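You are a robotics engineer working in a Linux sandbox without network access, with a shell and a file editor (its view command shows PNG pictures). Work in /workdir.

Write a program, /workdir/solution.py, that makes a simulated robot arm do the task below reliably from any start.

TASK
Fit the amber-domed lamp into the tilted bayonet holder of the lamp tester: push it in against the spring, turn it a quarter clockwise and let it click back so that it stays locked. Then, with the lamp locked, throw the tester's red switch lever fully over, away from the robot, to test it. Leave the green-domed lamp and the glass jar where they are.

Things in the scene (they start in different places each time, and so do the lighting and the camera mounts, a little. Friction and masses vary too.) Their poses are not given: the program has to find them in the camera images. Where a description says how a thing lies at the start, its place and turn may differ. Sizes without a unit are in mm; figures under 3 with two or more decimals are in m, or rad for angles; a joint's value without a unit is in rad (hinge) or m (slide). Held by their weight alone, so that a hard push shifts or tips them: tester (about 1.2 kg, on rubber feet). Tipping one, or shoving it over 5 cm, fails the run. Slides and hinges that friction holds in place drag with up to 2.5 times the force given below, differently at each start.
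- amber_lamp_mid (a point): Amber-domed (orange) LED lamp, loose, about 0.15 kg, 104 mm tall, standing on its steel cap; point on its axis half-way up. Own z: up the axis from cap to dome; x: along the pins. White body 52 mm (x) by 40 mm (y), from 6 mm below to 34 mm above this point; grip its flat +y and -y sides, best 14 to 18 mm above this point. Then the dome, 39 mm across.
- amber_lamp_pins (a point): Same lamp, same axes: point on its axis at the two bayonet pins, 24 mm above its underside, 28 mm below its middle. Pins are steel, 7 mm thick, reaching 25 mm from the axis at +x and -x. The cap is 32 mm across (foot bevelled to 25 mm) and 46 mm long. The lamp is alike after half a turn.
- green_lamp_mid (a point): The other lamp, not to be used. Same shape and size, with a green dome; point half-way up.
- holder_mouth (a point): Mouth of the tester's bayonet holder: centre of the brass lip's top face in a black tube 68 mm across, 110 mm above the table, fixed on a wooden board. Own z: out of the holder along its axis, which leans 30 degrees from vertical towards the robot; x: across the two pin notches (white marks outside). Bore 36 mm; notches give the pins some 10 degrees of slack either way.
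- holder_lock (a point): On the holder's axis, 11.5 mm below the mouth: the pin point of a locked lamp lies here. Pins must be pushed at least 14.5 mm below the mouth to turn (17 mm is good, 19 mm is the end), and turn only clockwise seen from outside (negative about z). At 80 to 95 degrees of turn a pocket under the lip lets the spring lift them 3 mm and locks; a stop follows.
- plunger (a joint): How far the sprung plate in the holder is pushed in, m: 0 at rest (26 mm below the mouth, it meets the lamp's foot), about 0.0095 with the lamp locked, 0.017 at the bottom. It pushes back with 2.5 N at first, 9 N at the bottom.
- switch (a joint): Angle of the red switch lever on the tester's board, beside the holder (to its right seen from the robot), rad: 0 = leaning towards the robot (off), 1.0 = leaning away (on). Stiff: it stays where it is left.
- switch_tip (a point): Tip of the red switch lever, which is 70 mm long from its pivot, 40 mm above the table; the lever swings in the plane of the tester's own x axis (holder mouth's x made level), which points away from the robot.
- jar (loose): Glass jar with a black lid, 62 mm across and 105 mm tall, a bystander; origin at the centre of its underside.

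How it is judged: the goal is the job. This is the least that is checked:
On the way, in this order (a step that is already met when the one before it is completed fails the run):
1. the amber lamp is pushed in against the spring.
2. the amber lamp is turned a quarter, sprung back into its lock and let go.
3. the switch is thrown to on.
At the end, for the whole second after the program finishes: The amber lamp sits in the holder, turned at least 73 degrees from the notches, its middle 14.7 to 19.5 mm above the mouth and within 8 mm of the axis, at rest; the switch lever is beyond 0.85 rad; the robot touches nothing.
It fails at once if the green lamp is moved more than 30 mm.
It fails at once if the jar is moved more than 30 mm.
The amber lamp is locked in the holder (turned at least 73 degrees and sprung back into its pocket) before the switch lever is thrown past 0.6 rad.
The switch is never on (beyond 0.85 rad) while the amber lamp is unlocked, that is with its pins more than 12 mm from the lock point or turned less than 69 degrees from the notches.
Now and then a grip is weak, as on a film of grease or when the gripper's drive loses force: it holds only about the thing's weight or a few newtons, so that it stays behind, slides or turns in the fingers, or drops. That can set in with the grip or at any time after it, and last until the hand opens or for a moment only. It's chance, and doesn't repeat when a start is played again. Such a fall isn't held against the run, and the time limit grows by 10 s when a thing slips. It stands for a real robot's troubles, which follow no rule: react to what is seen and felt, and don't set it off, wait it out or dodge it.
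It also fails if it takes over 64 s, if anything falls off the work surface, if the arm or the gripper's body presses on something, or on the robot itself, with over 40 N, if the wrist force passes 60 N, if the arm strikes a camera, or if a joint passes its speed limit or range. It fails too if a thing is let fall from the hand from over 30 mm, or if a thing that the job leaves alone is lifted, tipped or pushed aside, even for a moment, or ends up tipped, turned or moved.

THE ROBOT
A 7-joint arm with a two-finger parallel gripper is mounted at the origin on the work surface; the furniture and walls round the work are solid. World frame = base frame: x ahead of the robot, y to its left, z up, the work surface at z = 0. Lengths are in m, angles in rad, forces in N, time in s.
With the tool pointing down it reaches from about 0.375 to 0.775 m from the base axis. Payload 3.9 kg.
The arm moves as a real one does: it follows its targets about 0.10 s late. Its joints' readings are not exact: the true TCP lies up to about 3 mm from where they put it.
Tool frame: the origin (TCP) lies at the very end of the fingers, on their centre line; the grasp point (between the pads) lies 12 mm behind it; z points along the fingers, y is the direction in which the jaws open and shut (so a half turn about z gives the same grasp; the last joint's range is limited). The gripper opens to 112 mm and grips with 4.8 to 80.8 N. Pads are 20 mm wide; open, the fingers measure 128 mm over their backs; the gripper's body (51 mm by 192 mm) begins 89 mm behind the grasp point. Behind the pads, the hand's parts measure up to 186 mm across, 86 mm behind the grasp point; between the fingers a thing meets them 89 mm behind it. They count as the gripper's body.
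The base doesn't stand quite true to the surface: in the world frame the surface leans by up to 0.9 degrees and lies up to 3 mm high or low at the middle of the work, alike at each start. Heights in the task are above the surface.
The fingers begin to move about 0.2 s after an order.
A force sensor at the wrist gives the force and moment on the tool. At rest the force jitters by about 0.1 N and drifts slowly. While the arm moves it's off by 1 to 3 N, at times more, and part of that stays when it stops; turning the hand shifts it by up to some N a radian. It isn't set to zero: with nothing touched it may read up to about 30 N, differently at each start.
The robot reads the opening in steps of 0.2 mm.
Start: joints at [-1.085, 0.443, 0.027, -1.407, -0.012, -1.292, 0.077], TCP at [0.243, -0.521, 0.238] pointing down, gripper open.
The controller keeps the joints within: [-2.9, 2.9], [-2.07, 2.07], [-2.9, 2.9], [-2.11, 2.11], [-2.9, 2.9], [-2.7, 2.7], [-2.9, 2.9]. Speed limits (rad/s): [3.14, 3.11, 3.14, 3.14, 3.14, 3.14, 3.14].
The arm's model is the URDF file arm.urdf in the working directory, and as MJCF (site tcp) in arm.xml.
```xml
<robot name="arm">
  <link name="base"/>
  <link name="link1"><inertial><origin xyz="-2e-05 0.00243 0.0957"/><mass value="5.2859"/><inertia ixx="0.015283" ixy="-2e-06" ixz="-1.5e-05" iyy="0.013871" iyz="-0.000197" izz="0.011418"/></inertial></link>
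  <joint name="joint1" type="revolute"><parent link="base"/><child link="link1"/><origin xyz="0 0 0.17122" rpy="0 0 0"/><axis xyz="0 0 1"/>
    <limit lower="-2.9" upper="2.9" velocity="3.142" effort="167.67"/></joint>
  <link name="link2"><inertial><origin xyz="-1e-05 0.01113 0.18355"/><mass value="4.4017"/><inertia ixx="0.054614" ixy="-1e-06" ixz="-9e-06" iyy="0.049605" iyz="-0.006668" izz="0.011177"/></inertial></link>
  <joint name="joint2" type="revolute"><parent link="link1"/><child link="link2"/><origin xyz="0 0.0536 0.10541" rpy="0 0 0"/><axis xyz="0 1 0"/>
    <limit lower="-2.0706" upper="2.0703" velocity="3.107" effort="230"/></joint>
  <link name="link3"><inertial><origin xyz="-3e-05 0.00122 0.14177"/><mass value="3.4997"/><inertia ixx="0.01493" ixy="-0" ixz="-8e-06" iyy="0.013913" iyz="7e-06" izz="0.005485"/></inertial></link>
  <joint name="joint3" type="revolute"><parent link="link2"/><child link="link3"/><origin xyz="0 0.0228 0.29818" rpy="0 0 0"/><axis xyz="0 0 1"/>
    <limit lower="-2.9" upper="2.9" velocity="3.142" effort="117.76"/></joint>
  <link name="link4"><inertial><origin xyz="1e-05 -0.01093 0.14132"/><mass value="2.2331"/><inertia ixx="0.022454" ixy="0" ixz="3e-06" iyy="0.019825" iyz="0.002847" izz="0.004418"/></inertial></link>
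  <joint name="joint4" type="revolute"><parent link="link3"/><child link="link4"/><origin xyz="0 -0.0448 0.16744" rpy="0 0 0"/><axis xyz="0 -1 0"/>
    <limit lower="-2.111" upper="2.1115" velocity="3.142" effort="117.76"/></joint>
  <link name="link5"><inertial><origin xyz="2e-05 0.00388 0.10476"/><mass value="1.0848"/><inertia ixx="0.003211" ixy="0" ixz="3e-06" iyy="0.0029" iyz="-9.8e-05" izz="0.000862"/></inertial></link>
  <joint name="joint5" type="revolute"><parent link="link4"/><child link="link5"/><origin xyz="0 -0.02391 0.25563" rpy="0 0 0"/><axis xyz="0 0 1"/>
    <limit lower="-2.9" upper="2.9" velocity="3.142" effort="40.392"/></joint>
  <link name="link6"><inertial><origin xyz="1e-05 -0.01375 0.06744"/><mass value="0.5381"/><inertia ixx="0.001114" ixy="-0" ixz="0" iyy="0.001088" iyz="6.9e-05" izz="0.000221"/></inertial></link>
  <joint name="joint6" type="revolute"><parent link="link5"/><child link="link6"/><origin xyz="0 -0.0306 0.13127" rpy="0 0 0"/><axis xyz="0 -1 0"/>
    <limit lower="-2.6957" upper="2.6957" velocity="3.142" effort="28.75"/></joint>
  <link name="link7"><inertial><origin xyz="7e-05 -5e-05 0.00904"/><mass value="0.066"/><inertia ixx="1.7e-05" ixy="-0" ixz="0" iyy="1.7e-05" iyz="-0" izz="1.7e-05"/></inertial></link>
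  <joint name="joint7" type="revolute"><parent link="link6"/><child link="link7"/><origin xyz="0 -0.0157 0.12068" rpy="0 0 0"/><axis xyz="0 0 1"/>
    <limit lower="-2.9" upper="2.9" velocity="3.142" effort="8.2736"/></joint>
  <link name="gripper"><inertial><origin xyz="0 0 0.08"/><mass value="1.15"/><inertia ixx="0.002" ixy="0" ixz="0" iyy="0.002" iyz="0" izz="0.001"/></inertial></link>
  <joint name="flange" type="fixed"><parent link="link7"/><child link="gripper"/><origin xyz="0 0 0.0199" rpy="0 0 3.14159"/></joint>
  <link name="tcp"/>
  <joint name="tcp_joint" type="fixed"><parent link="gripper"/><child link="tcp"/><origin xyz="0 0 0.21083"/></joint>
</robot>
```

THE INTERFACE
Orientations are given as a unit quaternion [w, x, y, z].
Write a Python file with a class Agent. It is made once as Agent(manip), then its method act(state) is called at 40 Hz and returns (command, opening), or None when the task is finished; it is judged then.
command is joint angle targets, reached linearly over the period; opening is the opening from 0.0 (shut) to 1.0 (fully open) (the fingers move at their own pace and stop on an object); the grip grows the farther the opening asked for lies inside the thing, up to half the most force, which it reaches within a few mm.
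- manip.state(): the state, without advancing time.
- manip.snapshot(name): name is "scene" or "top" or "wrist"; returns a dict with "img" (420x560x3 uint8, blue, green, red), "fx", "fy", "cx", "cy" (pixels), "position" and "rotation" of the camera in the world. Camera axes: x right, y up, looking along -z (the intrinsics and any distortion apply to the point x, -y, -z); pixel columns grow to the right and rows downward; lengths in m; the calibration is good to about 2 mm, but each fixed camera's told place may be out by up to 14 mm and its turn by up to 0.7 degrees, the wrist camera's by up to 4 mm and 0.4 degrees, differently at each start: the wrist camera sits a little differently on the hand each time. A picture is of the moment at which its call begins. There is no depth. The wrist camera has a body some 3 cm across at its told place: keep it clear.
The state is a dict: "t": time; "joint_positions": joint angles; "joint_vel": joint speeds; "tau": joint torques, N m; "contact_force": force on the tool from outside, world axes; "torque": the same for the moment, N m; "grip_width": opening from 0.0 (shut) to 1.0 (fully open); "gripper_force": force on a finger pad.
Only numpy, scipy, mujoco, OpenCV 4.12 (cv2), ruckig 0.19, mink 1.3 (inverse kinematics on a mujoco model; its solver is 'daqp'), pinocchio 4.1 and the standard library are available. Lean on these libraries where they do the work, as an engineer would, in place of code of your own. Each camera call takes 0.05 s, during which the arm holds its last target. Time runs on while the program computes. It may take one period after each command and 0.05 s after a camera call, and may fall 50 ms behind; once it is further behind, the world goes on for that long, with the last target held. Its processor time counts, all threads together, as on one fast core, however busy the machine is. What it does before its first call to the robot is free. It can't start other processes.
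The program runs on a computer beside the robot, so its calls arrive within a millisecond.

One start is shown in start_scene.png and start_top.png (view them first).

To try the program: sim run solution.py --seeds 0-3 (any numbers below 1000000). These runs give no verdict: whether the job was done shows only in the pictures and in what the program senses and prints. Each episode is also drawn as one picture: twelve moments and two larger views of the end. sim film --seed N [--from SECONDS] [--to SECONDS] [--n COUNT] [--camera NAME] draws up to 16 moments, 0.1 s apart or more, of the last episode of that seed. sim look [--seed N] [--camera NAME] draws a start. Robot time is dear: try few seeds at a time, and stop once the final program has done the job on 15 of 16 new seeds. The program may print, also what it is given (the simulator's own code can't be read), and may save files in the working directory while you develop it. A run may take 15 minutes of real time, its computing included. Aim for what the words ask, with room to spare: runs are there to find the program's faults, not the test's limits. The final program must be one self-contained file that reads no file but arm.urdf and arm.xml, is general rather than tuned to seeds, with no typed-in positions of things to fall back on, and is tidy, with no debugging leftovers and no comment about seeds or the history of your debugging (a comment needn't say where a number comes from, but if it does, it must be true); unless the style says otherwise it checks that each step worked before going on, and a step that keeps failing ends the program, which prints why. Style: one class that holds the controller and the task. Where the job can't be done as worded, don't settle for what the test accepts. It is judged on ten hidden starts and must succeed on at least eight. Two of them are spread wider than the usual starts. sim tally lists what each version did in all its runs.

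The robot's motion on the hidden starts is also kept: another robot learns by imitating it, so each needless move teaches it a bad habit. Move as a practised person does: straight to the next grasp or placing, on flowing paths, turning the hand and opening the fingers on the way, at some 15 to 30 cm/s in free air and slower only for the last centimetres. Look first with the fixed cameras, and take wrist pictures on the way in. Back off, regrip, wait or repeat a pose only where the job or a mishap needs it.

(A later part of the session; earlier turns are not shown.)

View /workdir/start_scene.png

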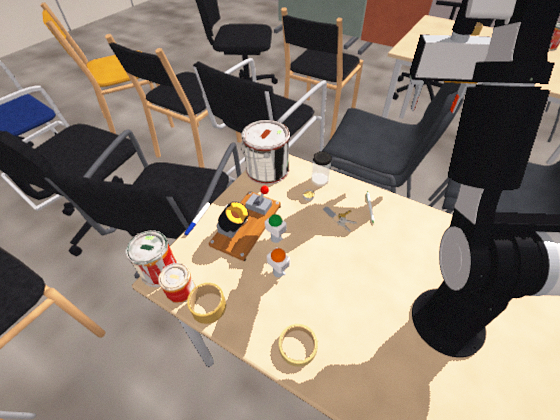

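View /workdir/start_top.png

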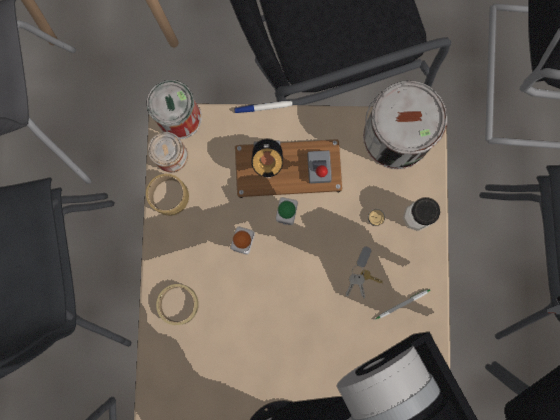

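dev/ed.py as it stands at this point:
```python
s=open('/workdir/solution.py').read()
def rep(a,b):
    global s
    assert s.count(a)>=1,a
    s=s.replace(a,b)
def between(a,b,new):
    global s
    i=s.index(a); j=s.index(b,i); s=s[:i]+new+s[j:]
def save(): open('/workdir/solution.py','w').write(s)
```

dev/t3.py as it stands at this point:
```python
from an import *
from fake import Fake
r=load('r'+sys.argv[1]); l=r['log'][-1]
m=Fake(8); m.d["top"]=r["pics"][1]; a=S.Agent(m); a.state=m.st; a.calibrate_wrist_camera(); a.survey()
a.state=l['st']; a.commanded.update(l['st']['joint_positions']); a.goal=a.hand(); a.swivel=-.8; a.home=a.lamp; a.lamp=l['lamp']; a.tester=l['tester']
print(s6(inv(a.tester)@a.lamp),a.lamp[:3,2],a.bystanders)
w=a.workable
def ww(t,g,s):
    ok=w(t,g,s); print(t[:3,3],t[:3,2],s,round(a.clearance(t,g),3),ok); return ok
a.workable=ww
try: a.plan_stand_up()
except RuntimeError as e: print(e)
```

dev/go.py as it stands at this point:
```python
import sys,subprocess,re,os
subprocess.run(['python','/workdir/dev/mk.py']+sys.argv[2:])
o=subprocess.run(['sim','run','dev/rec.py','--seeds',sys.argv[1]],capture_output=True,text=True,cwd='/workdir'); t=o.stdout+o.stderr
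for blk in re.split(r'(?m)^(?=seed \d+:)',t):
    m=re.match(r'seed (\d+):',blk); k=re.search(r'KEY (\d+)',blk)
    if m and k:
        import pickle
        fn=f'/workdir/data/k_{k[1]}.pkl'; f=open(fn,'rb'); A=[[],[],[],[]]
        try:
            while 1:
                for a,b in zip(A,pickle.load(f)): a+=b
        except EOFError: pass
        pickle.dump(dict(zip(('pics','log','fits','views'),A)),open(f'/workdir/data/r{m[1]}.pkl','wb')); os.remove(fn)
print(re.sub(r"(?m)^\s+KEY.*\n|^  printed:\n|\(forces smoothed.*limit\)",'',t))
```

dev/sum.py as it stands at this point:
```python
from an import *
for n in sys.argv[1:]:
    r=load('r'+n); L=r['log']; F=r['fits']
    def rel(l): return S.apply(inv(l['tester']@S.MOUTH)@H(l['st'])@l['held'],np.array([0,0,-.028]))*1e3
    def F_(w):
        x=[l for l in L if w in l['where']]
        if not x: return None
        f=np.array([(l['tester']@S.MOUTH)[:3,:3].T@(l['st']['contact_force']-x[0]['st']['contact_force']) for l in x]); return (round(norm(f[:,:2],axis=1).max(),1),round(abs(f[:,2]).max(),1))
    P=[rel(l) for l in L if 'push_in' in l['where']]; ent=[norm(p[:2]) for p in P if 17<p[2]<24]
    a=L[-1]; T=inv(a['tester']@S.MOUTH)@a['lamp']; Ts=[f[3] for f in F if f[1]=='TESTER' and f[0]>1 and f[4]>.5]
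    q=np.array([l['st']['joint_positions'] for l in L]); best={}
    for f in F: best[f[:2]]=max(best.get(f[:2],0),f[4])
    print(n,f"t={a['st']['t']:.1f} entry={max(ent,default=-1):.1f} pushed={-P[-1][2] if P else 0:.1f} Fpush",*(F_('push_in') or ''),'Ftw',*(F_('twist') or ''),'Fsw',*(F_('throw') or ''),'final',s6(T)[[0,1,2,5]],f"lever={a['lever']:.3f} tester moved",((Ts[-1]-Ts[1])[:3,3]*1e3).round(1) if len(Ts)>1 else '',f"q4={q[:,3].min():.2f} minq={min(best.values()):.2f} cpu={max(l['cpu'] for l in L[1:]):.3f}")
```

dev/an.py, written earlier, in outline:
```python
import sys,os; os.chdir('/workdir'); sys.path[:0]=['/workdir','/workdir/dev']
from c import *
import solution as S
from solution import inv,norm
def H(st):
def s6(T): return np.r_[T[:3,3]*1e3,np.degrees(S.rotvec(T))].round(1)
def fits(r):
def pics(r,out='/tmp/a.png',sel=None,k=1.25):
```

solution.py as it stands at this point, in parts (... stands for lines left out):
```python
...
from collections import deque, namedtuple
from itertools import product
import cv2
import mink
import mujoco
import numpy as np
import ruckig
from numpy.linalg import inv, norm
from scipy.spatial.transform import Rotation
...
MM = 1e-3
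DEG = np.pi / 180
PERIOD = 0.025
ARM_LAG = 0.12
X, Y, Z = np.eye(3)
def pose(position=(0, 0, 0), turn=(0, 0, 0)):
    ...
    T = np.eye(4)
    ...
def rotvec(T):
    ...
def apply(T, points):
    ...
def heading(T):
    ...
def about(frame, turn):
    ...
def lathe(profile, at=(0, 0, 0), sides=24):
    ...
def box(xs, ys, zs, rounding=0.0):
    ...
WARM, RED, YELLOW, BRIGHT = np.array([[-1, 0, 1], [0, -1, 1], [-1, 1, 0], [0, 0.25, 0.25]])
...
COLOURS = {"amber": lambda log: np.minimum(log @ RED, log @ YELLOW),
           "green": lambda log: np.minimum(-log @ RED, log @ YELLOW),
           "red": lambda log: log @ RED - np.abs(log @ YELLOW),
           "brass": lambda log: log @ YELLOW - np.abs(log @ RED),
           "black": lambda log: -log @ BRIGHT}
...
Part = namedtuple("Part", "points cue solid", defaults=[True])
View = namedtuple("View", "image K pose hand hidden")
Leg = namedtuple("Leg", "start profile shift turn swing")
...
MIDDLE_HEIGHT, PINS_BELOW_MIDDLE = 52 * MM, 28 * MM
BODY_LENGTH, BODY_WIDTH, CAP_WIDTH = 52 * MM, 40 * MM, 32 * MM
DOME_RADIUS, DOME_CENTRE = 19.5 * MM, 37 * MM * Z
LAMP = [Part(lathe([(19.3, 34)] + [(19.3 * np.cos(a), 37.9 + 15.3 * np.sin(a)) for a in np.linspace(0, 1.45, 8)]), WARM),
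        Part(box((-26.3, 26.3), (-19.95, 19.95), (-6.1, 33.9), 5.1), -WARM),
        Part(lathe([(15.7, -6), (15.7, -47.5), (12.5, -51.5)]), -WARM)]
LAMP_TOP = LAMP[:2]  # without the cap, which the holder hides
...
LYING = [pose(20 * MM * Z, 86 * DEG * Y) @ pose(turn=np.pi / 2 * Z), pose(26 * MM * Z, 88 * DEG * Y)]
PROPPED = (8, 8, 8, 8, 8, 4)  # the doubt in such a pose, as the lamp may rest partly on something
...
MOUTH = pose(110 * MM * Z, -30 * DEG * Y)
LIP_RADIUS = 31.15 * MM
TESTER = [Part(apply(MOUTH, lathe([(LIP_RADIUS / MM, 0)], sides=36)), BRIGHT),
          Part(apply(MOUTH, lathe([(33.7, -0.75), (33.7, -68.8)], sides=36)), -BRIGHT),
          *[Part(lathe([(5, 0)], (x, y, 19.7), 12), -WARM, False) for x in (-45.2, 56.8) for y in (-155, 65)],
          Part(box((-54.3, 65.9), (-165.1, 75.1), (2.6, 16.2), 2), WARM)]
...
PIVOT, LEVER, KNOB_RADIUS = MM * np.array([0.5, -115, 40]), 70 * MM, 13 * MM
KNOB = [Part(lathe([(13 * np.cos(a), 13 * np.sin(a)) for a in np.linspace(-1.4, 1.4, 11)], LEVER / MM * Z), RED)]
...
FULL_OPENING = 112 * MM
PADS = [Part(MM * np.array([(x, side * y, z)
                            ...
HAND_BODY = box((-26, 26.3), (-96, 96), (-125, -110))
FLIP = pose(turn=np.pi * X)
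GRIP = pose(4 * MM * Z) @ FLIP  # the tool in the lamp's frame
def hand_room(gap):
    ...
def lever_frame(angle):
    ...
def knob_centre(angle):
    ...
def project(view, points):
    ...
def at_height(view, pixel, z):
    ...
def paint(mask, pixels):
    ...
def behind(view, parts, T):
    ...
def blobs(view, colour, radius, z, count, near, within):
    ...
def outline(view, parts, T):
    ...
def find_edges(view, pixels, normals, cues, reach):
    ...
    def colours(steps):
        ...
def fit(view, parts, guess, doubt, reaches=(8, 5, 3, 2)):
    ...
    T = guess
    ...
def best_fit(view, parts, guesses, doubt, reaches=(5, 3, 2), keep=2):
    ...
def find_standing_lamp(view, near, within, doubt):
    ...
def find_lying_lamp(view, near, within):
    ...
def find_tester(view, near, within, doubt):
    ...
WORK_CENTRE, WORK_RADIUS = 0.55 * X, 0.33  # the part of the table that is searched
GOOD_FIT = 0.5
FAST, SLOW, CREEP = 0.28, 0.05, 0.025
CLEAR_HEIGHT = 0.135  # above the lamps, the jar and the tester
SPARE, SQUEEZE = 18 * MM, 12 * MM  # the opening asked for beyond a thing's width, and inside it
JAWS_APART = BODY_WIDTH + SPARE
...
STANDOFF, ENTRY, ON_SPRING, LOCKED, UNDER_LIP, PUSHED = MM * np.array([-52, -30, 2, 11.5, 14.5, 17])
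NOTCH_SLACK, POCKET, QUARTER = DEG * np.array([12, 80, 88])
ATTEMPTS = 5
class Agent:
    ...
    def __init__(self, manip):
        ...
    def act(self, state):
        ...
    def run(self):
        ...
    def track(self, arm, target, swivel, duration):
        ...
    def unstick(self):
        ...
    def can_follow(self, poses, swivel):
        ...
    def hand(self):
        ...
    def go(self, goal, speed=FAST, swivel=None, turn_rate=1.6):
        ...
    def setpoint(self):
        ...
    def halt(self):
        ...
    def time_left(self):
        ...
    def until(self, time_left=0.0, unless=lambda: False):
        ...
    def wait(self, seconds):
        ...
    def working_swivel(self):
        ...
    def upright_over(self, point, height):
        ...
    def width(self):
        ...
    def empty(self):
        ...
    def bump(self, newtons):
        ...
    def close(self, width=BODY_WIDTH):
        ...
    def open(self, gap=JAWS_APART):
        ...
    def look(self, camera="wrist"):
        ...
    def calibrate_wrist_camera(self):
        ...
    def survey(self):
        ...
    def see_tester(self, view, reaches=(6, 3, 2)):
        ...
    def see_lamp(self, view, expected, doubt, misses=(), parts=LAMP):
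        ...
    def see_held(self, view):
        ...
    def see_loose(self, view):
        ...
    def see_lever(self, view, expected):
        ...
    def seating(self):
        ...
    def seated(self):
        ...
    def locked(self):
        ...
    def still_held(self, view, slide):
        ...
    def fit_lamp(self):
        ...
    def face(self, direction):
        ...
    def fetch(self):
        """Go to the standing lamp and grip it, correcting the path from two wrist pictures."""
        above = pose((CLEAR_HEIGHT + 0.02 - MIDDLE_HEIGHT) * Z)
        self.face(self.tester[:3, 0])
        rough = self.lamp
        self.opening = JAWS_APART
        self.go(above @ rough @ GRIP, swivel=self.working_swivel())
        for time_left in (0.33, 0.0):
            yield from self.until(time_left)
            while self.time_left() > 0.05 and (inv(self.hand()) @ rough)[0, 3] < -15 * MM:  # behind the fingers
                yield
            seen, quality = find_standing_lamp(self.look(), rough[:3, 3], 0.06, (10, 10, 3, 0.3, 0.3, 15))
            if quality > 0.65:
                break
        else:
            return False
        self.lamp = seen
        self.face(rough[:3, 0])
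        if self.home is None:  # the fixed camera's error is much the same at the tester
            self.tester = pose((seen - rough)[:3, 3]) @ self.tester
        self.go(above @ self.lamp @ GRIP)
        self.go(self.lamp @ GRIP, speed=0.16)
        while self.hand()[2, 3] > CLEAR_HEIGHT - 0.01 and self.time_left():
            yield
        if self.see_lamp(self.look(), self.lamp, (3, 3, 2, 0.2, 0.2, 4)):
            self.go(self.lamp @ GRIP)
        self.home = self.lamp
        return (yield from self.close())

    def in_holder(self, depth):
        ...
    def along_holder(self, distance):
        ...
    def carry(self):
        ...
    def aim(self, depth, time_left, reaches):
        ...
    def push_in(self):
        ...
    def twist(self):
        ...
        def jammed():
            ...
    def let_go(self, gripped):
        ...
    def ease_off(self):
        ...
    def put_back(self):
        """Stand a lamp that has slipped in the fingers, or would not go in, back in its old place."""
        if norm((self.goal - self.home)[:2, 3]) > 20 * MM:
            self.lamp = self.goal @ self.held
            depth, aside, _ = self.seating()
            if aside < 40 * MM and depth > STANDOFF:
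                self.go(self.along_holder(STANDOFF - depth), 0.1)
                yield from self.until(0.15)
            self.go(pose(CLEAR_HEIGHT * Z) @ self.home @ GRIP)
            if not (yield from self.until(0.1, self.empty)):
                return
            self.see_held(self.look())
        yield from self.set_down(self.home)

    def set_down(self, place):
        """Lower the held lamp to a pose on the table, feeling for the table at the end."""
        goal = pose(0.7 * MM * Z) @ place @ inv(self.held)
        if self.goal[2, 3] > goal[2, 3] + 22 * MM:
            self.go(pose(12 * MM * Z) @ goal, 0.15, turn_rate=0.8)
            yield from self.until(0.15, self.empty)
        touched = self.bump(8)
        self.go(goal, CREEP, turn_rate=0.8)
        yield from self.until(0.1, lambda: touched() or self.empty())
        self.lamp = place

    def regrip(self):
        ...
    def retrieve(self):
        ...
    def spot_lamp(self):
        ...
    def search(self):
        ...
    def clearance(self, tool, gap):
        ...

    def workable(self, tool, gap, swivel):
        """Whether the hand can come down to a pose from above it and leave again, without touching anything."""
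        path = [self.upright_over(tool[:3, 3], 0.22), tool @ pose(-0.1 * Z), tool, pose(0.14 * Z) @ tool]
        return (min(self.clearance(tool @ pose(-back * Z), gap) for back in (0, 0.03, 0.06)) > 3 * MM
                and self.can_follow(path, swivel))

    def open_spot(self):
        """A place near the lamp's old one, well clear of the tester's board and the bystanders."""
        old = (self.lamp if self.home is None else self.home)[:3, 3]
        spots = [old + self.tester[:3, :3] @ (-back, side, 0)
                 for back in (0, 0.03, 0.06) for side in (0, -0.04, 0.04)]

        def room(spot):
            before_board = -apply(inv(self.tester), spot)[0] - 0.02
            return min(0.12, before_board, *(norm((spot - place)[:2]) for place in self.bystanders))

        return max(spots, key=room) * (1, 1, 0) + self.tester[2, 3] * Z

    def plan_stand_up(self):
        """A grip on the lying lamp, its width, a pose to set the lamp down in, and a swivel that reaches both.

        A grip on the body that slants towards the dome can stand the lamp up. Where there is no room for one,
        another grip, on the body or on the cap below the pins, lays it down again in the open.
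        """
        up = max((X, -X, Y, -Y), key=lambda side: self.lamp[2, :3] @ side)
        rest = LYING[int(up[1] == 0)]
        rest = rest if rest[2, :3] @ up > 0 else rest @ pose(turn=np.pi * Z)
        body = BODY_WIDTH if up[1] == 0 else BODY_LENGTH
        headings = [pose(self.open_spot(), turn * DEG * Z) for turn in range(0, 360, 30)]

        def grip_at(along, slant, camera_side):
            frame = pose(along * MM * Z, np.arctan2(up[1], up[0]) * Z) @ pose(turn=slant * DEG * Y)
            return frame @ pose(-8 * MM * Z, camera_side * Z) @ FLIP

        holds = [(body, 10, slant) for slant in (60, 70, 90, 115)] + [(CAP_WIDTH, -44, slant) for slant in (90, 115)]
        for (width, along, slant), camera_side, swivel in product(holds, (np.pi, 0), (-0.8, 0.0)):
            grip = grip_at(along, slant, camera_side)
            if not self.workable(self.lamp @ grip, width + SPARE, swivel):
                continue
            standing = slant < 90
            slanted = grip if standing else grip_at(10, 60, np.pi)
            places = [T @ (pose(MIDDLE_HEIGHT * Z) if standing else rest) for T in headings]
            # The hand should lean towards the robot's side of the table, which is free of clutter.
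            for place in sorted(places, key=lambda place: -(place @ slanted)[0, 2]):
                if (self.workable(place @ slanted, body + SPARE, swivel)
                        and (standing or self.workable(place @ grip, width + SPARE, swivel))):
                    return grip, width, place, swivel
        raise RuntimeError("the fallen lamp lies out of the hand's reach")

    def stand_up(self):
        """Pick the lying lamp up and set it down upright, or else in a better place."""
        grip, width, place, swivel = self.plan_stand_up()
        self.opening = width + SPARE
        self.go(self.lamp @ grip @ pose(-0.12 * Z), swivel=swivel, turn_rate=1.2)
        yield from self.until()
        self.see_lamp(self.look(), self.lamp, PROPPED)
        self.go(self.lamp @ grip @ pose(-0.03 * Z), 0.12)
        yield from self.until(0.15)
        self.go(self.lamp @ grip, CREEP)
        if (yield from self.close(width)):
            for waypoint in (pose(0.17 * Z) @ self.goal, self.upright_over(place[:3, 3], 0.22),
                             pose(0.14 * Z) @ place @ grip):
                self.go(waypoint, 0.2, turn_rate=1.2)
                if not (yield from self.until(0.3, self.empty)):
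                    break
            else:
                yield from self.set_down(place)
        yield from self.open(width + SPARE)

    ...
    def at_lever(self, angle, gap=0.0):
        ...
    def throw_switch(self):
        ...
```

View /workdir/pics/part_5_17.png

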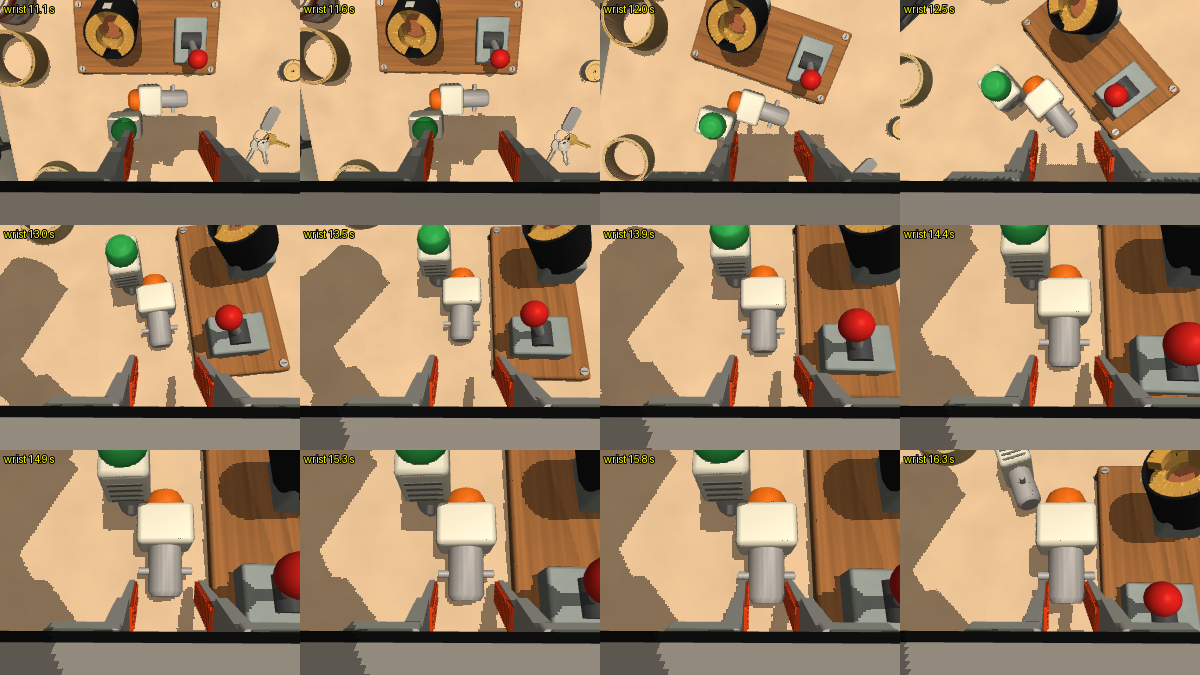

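```bash
cd /workdir/dev; cat > e10.py <<'EOF'
from ed import *
rep('''            self.go(pose(CLEAR_HEIGHT * Z) @ self.home @ GRIP)
            if not (yield from self.until(0.1, self.empty)):
                return
            self.see_held(self.look())
        yield from self.set_down(self.home)
''','''            self.go(pose(CLEAR_HEIGHT * Z) @ self.home @ GRIP)
        if (yield from self.until(unless=self.empty)):
            self.see_held(self.look())
            yield from self.set_down(self.home)
''')
rep('pose(0.7 * MM * Z) @ place','pose(1.5 * MM * Z) @ place')
rep('''        """Lower the held lamp to a pose on the table, feeling for the table at the end."""''',
'''        """Lower the held lamp to just above a pose on the table, or until it touches."""''')
rep('''            self.tester = pose((seen - rough)[:3, 3]) @ self.tester
''','''            error = (seen - rough)[:3, 3]
            self.tester, self.bystanders = pose(error) @ self.tester, [place + error for place in self.bystanders]
''')
rep("# the fixed camera's error is much the same at the tester","# the fixed camera's error is much the same for the other things")
rep('''    def open_spot(self):
        """A place near the lamp's old one, well clear of the tester's board and the bystanders."""''','''    def open_spots(self):
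        """Places near the lamp's old one, well clear of the robot's base, the tester's board and the bystanders."""''')
rep('''            return min(0.12, before_board, *(norm((spot - place)[:2]) for place in self.bystanders))

        return max(spots, key=room) * (1, 1, 0) + self.tester[2, 3] * Z
''','''            return min(before_board, norm(spot[:2]) - 0.35, *(norm((spot - place)[:2]) for place in self.bystanders))

        return [spot * (1, 1, 0) + self.tester[2, 3] * Z for spot in sorted(spots, key=room)[:-4:-1]]

    def way_out(self, gap):
        """A slide along the lying lamp that takes it out from under a bystander, such as the green lamp's body."""
        shape = apply(self.lamp, np.vstack([part.points for part in LAMP]))
        slides = [pose(length * MM * self.lamp[:3, 2] * (1, 1, 0)) for length in (-20, 20, -40, 40)]

        def room(slide):
            gaps = [norm((apply(slide, shape) - place)[:, :2], axis=1).min() for place in self.bystanders]
            return min([45 * MM] + gaps)

        return max([pose()] + [slide for slide in slides if self.clearance(slide @ self.goal, gap) > 0], key=room)
''')
rep('''        headings = [pose(self.open_spot(), turn * DEG * Z) for turn in range(0, 360, 30)]
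''','''        headings = [pose(spot, turn * DEG * Z) for spot in self.open_spots() for turn in range(0, 360, 30)]
''')
rep('key=lambda place: -(place @ slanted)[0, 2]):','key=lambda place: -round((place @ slanted)[0, 2], 2)):')
rep('''        if (yield from self.close(width)):
''','''        if (yield from self.close(width)):
            self.go(pose(4 * MM * Z) @ self.way_out(width) @ self.goal, SLOW)
            yield from self.until(0.1, self.bump(8))
''')
save()
EOF
python e10.py; cd ..; time python dev/t3.py 17 | tail -8; python dev/go.py 17 dev/m_c.py;  python dev/sum.py 17
```

```text
[ 0.3867 -0.0448  0.0084] [ 0.3073 -0.0707 -0.949 ] 0.0 0.02 False
[ 0.3867 -0.0448  0.0084] [ 0.3073 -0.0707 -0.949 ] -0.8 0.02 False
[ 0.3867 -0.0448  0.0084] [ 0.3073 -0.0707 -0.949 ] 0.0 0.02 False
[ 0.3865 -0.0481  0.0094] [ 0.2781 -0.4855 -0.8288] -0.8 0.02 False
[ 0.3865 -0.0481  0.0094] [ 0.2781 -0.4855 -0.8288] 0.0 0.02 False
[ 0.3865 -0.0481  0.0094] [ 0.2781 -0.4855 -0.8288] -0.8 0.018 False
[ 0.3865 -0.0481  0.0094] [ 0.2781 -0.4855 -0.8288] 0.0 0.018 False
the fallen lamp lies out of the hand's reach
seed 17: ran (51.18 s, 1.25 s of it while the program computed)
  peaks : {'wrist_N': 17.45, 'joint_speed': 0.76}
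    The lamp is not locked at 4.9 s; taking hold of it again.
    The lamp is not locked at 8.2 s; taking hold of it again.
seed 17 drawn, picture: /workdir/pics/film_42_17.png
1 run

17 t=49.9 entry=2.6 pushed=16.8 Fpush 2.1 8.2 Ftw 2.5 1.4 Fsw 4.1 4.4 final [ -0.9  -0.4  16.5 -88. ] lever=0.972 tester moved [1.6 1.5 1.7] q4=-2.07 minq=0.16 cpu=0.380

real	0m0.822s
user	0m1.382s
sys	0m0.048s
```

View /workdir/pics/film_42_17.png

```bash
cd /workdir; sim tally | tail -3; python - <<'EOF'
import sys; sys.path.insert(0,'dev')
from an import *
for n in (17,):
    r=load('r%d'%n); L=r['log']; last=None; f0=None
    for l in L:
        w=l['where']
        if w!=last:
            print(n, round(l['st']['t'],2), w, (H(l['st'])[:3,3]*1e3).round(), round(l['st']['grip_width']*112,1), np.round(l['st']['contact_force']-L[0]['st']['contact_force'],1))
            last=w
    F=np.array([norm(l['st']['contact_force']-L[0]['st']['contact_force']) for l in L]); i=F.argmax(); print('peak',F[i],L[i]['st']['t'],L[i]['where'])
EOF
```

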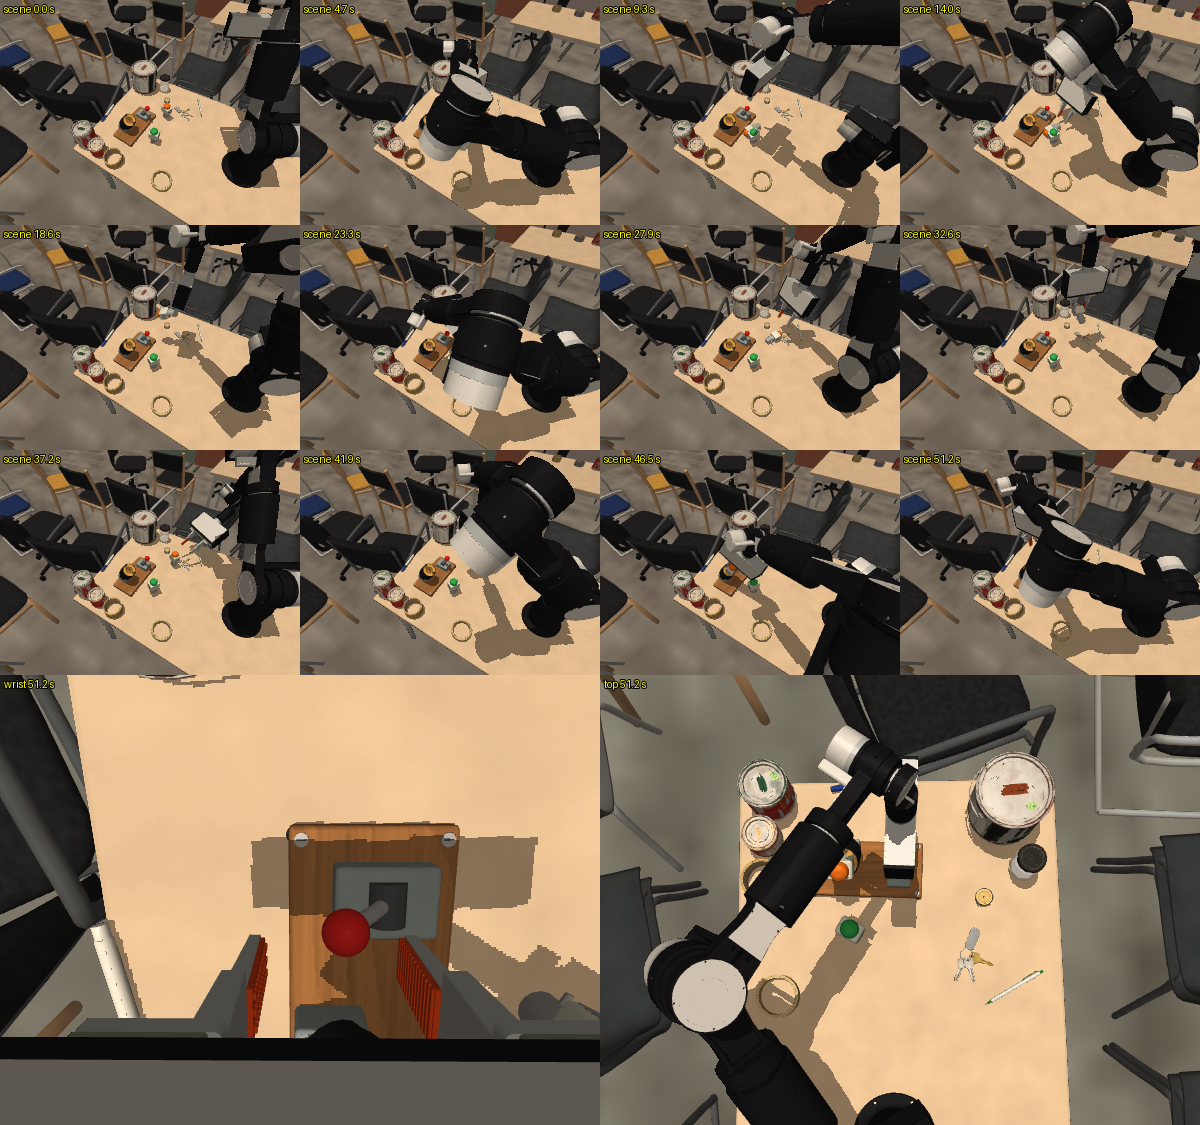

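```text
version 14, dev/rec.py: 2 runs, on seeds 16-17; peak wrist force 27 N, highest fall 110 mm, largest shift of a thing to be left alone 165 mm
version 15, dev/rec.py: 1 runs, on seeds 17; peak wrist force 17 N, highest fall 112 mm, largest shift of a thing to be left alone 4 mm
The program as it stands hasn't run.
17 0.0 fit_lamp/fetch/until [ 243. -521.  238.] 112.0 [0. 0. 0.]
17 2.08 fit_lamp/fetch [ 415. -122.  166.] 58.0 [-0.4 -0.7  0.2]
17 2.62 fit_lamp/fetch/close/until [444. -89. 122.] 58.0 [-0.4  0.1  1. ]
17 3.15 fit_lamp/fetch/close [444. -94.  56.] 58.0 [-0.1  0.7 -0.8]
17 3.35 fit_lamp/carry/until [444. -94.  53.] 39.7 [ 0.  -0.4 -0.5]
17 3.7 fit_lamp/let_go/put_back/until [441. -97.  63.] 40.8 [-0.   0.8 -0. ]
17 3.9 fit_lamp/let_go/put_back/set_down/until [444. -94.  74.] 40.8 [ 0.3  0.2 -0.4]
17 4.15 fit_lamp/let_go/open [444. -94.  75.] 40.8 [-0.3 -0.4 -0.7]
17 4.5 fit_lamp/wait [447. -95.  76.] 53.1 [-0.4 -0.4  0.1]
17 4.9 fit_lamp/regrip/close/until [446. -95.  76.] 58.0 [ 0.2 -0.1  0.2]
17 5.45 fit_lamp/regrip/close [441. -97.  54.] 58.0 [-0.2  0.  -0.2]
17 5.65 fit_lamp/carry/until [441. -97.  53.] 39.7 [-0.2 -0.4 -0.1]
17 6.55 fit_lamp/carry/aim/until [441. -97. 123.] 39.7 [-0.1  1.1 -2.2]
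17 7.38 fit_lamp/let_go/open [487.  22. 187.] 33.8 [ 0.3  0.1 -0. ]
17 7.8 fit_lamp/wait [487.  20. 188.] 50.8 [-0.1 -0.1 -0.1]
17 8.2 fit_lamp/retrieve/search/until [487.  22. 187.] 58.0 [-0.3 -0.1  0. ]
17 11.22 fit_lamp/retrieve/stand_up/until [458.  37. 219.] 58.0 [ 0.1  0.8 -0. ]
17 14.07 fit_lamp/retrieve/stand_up/close/until [439. -21.  45.] 50.0 [-0.3 -0.3 -1.1]
17 15.42 fit_lamp/retrieve/stand_up/close [447.  -1.   9.] 50.0 [ 0.1 -0.4  0. ]
17 15.62 fit_lamp/retrieve/stand_up/until [447.  -0.   9.] 31.1 [-0.3 -0.3 -0.2]
17 20.54 fit_lamp/retrieve/stand_up/set_down/until [ 430. -101.  160.] 30.9 [ 0.6 -0.5 -0.4]
17 22.09 fit_lamp/retrieve/stand_up/open [432. -98.  13.] 30.9 [0.8 0.7 1.3]
17 22.44 fit_lamp/retrieve/search/until [431. -98.  10.] 44.5 [0.1 0.  0.1]
17 24.93 fit_lamp/retrieve/stand_up/until [ 411. -131.  221.] 50.0 [-0.5 -0.3  0.5]
17 28.46 fit_lamp/retrieve/stand_up/close/until [ 401. -151.   60.] 70.0 [ 0.1  0.5 -0. ]
17 29.81 fit_lamp/retrieve/stand_up/close [ 408. -137.   19.] 70.0 [0.  0.2 0.2]
17 30.01 fit_lamp/retrieve/stand_up/until [ 408. -137.   18.] 51.7 [-0.2 -0.3  0.1]
17 34.31 fit_lamp/retrieve/stand_up/set_down/until [ 413. -124.  202.] 51.7 [ 0.1 -0.6 -1.8]
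17 35.86 fit_lamp/retrieve/stand_up/open [ 415. -126.   61.] 51.7 [-0.4 -0.1 -0.6]
17 36.18 fit_lamp/retrieve/search/until [ 416. -127.   57.] 62.4 [ 0.1 -0.2  0. ]
17 38.5 fit_lamp/retrieve/fetch/until [ 413. -131.  222.] 70.0 [-0.3  0.3  0.2]
17 39.48 fit_lamp/retrieve/fetch [ 412. -131.  172.] 58.0 [0.7 0.3 0.4]
17 40.0 fit_lamp/retrieve/fetch/close/until [ 413. -127.  125.] 58.0 [0.1 0.5 0.1]
17 40.55 fit_lamp/retrieve/fetch/close [ 411. -129.   55.] 58.0 [-0.8  0.  -0.2]
17 40.75 fit_lamp/carry/until [ 411. -129.   54.] 39.7 [-0.4  0.1  0.5]
17 41.65 fit_lamp/carry/aim/until [ 410. -130.  123.] 39.7 [ 0.2  0.1 -0. ]
17 42.73 fit_lamp/carry/until [493.  53. 187.] 39.7 [-0.6  0.5 -1.7]
17 43.0 fit_lamp/carry/aim/until [509.  93. 183.] 39.7 [ 0.7  0.3 -0. ]
17 43.33 fit_lamp/push_in/until [516. 102. 174.] 39.7 [ 0.7 -0.5 -0.5]
17 44.7 fit_lamp/push_in/wait [546.  96. 121.] 39.7 [-4.4  0.9  5.5]
17 44.77 fit_lamp/twist/until [546.  96. 120.] 39.7 [-4.   0.9  6. ]
17 46.17 fit_lamp/let_go/ease_off/until [547.  97. 120.] 39.7 [-3.3  0.   6.8]
17 46.4 fit_lamp/let_go/open [546.  95. 120.] 39.7 [-2.7  1.7  6.2]
17 46.73 throw_switch/wait [544.  96. 126.] 50.4 [0.2 0.4 0.2]
17 47.08 throw_switch/until [543.  90. 127.] 58.0 [ 0.8  1.9 -0.6]
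17 48.98 throw_switch/wait [596. -21.  86.] 58.0 [-2.2  2.9 -0.5]
17 49.23 throw_switch/until [599. -22.  86.] 58.0 [-2.   0.  -1.9]
17 49.88  [593. -19. 139.] 58.0 [0.6 0.7 2.1]
peak 18.000655396187714 36.0333 fit_lamp/retrieve/stand_up/open
```

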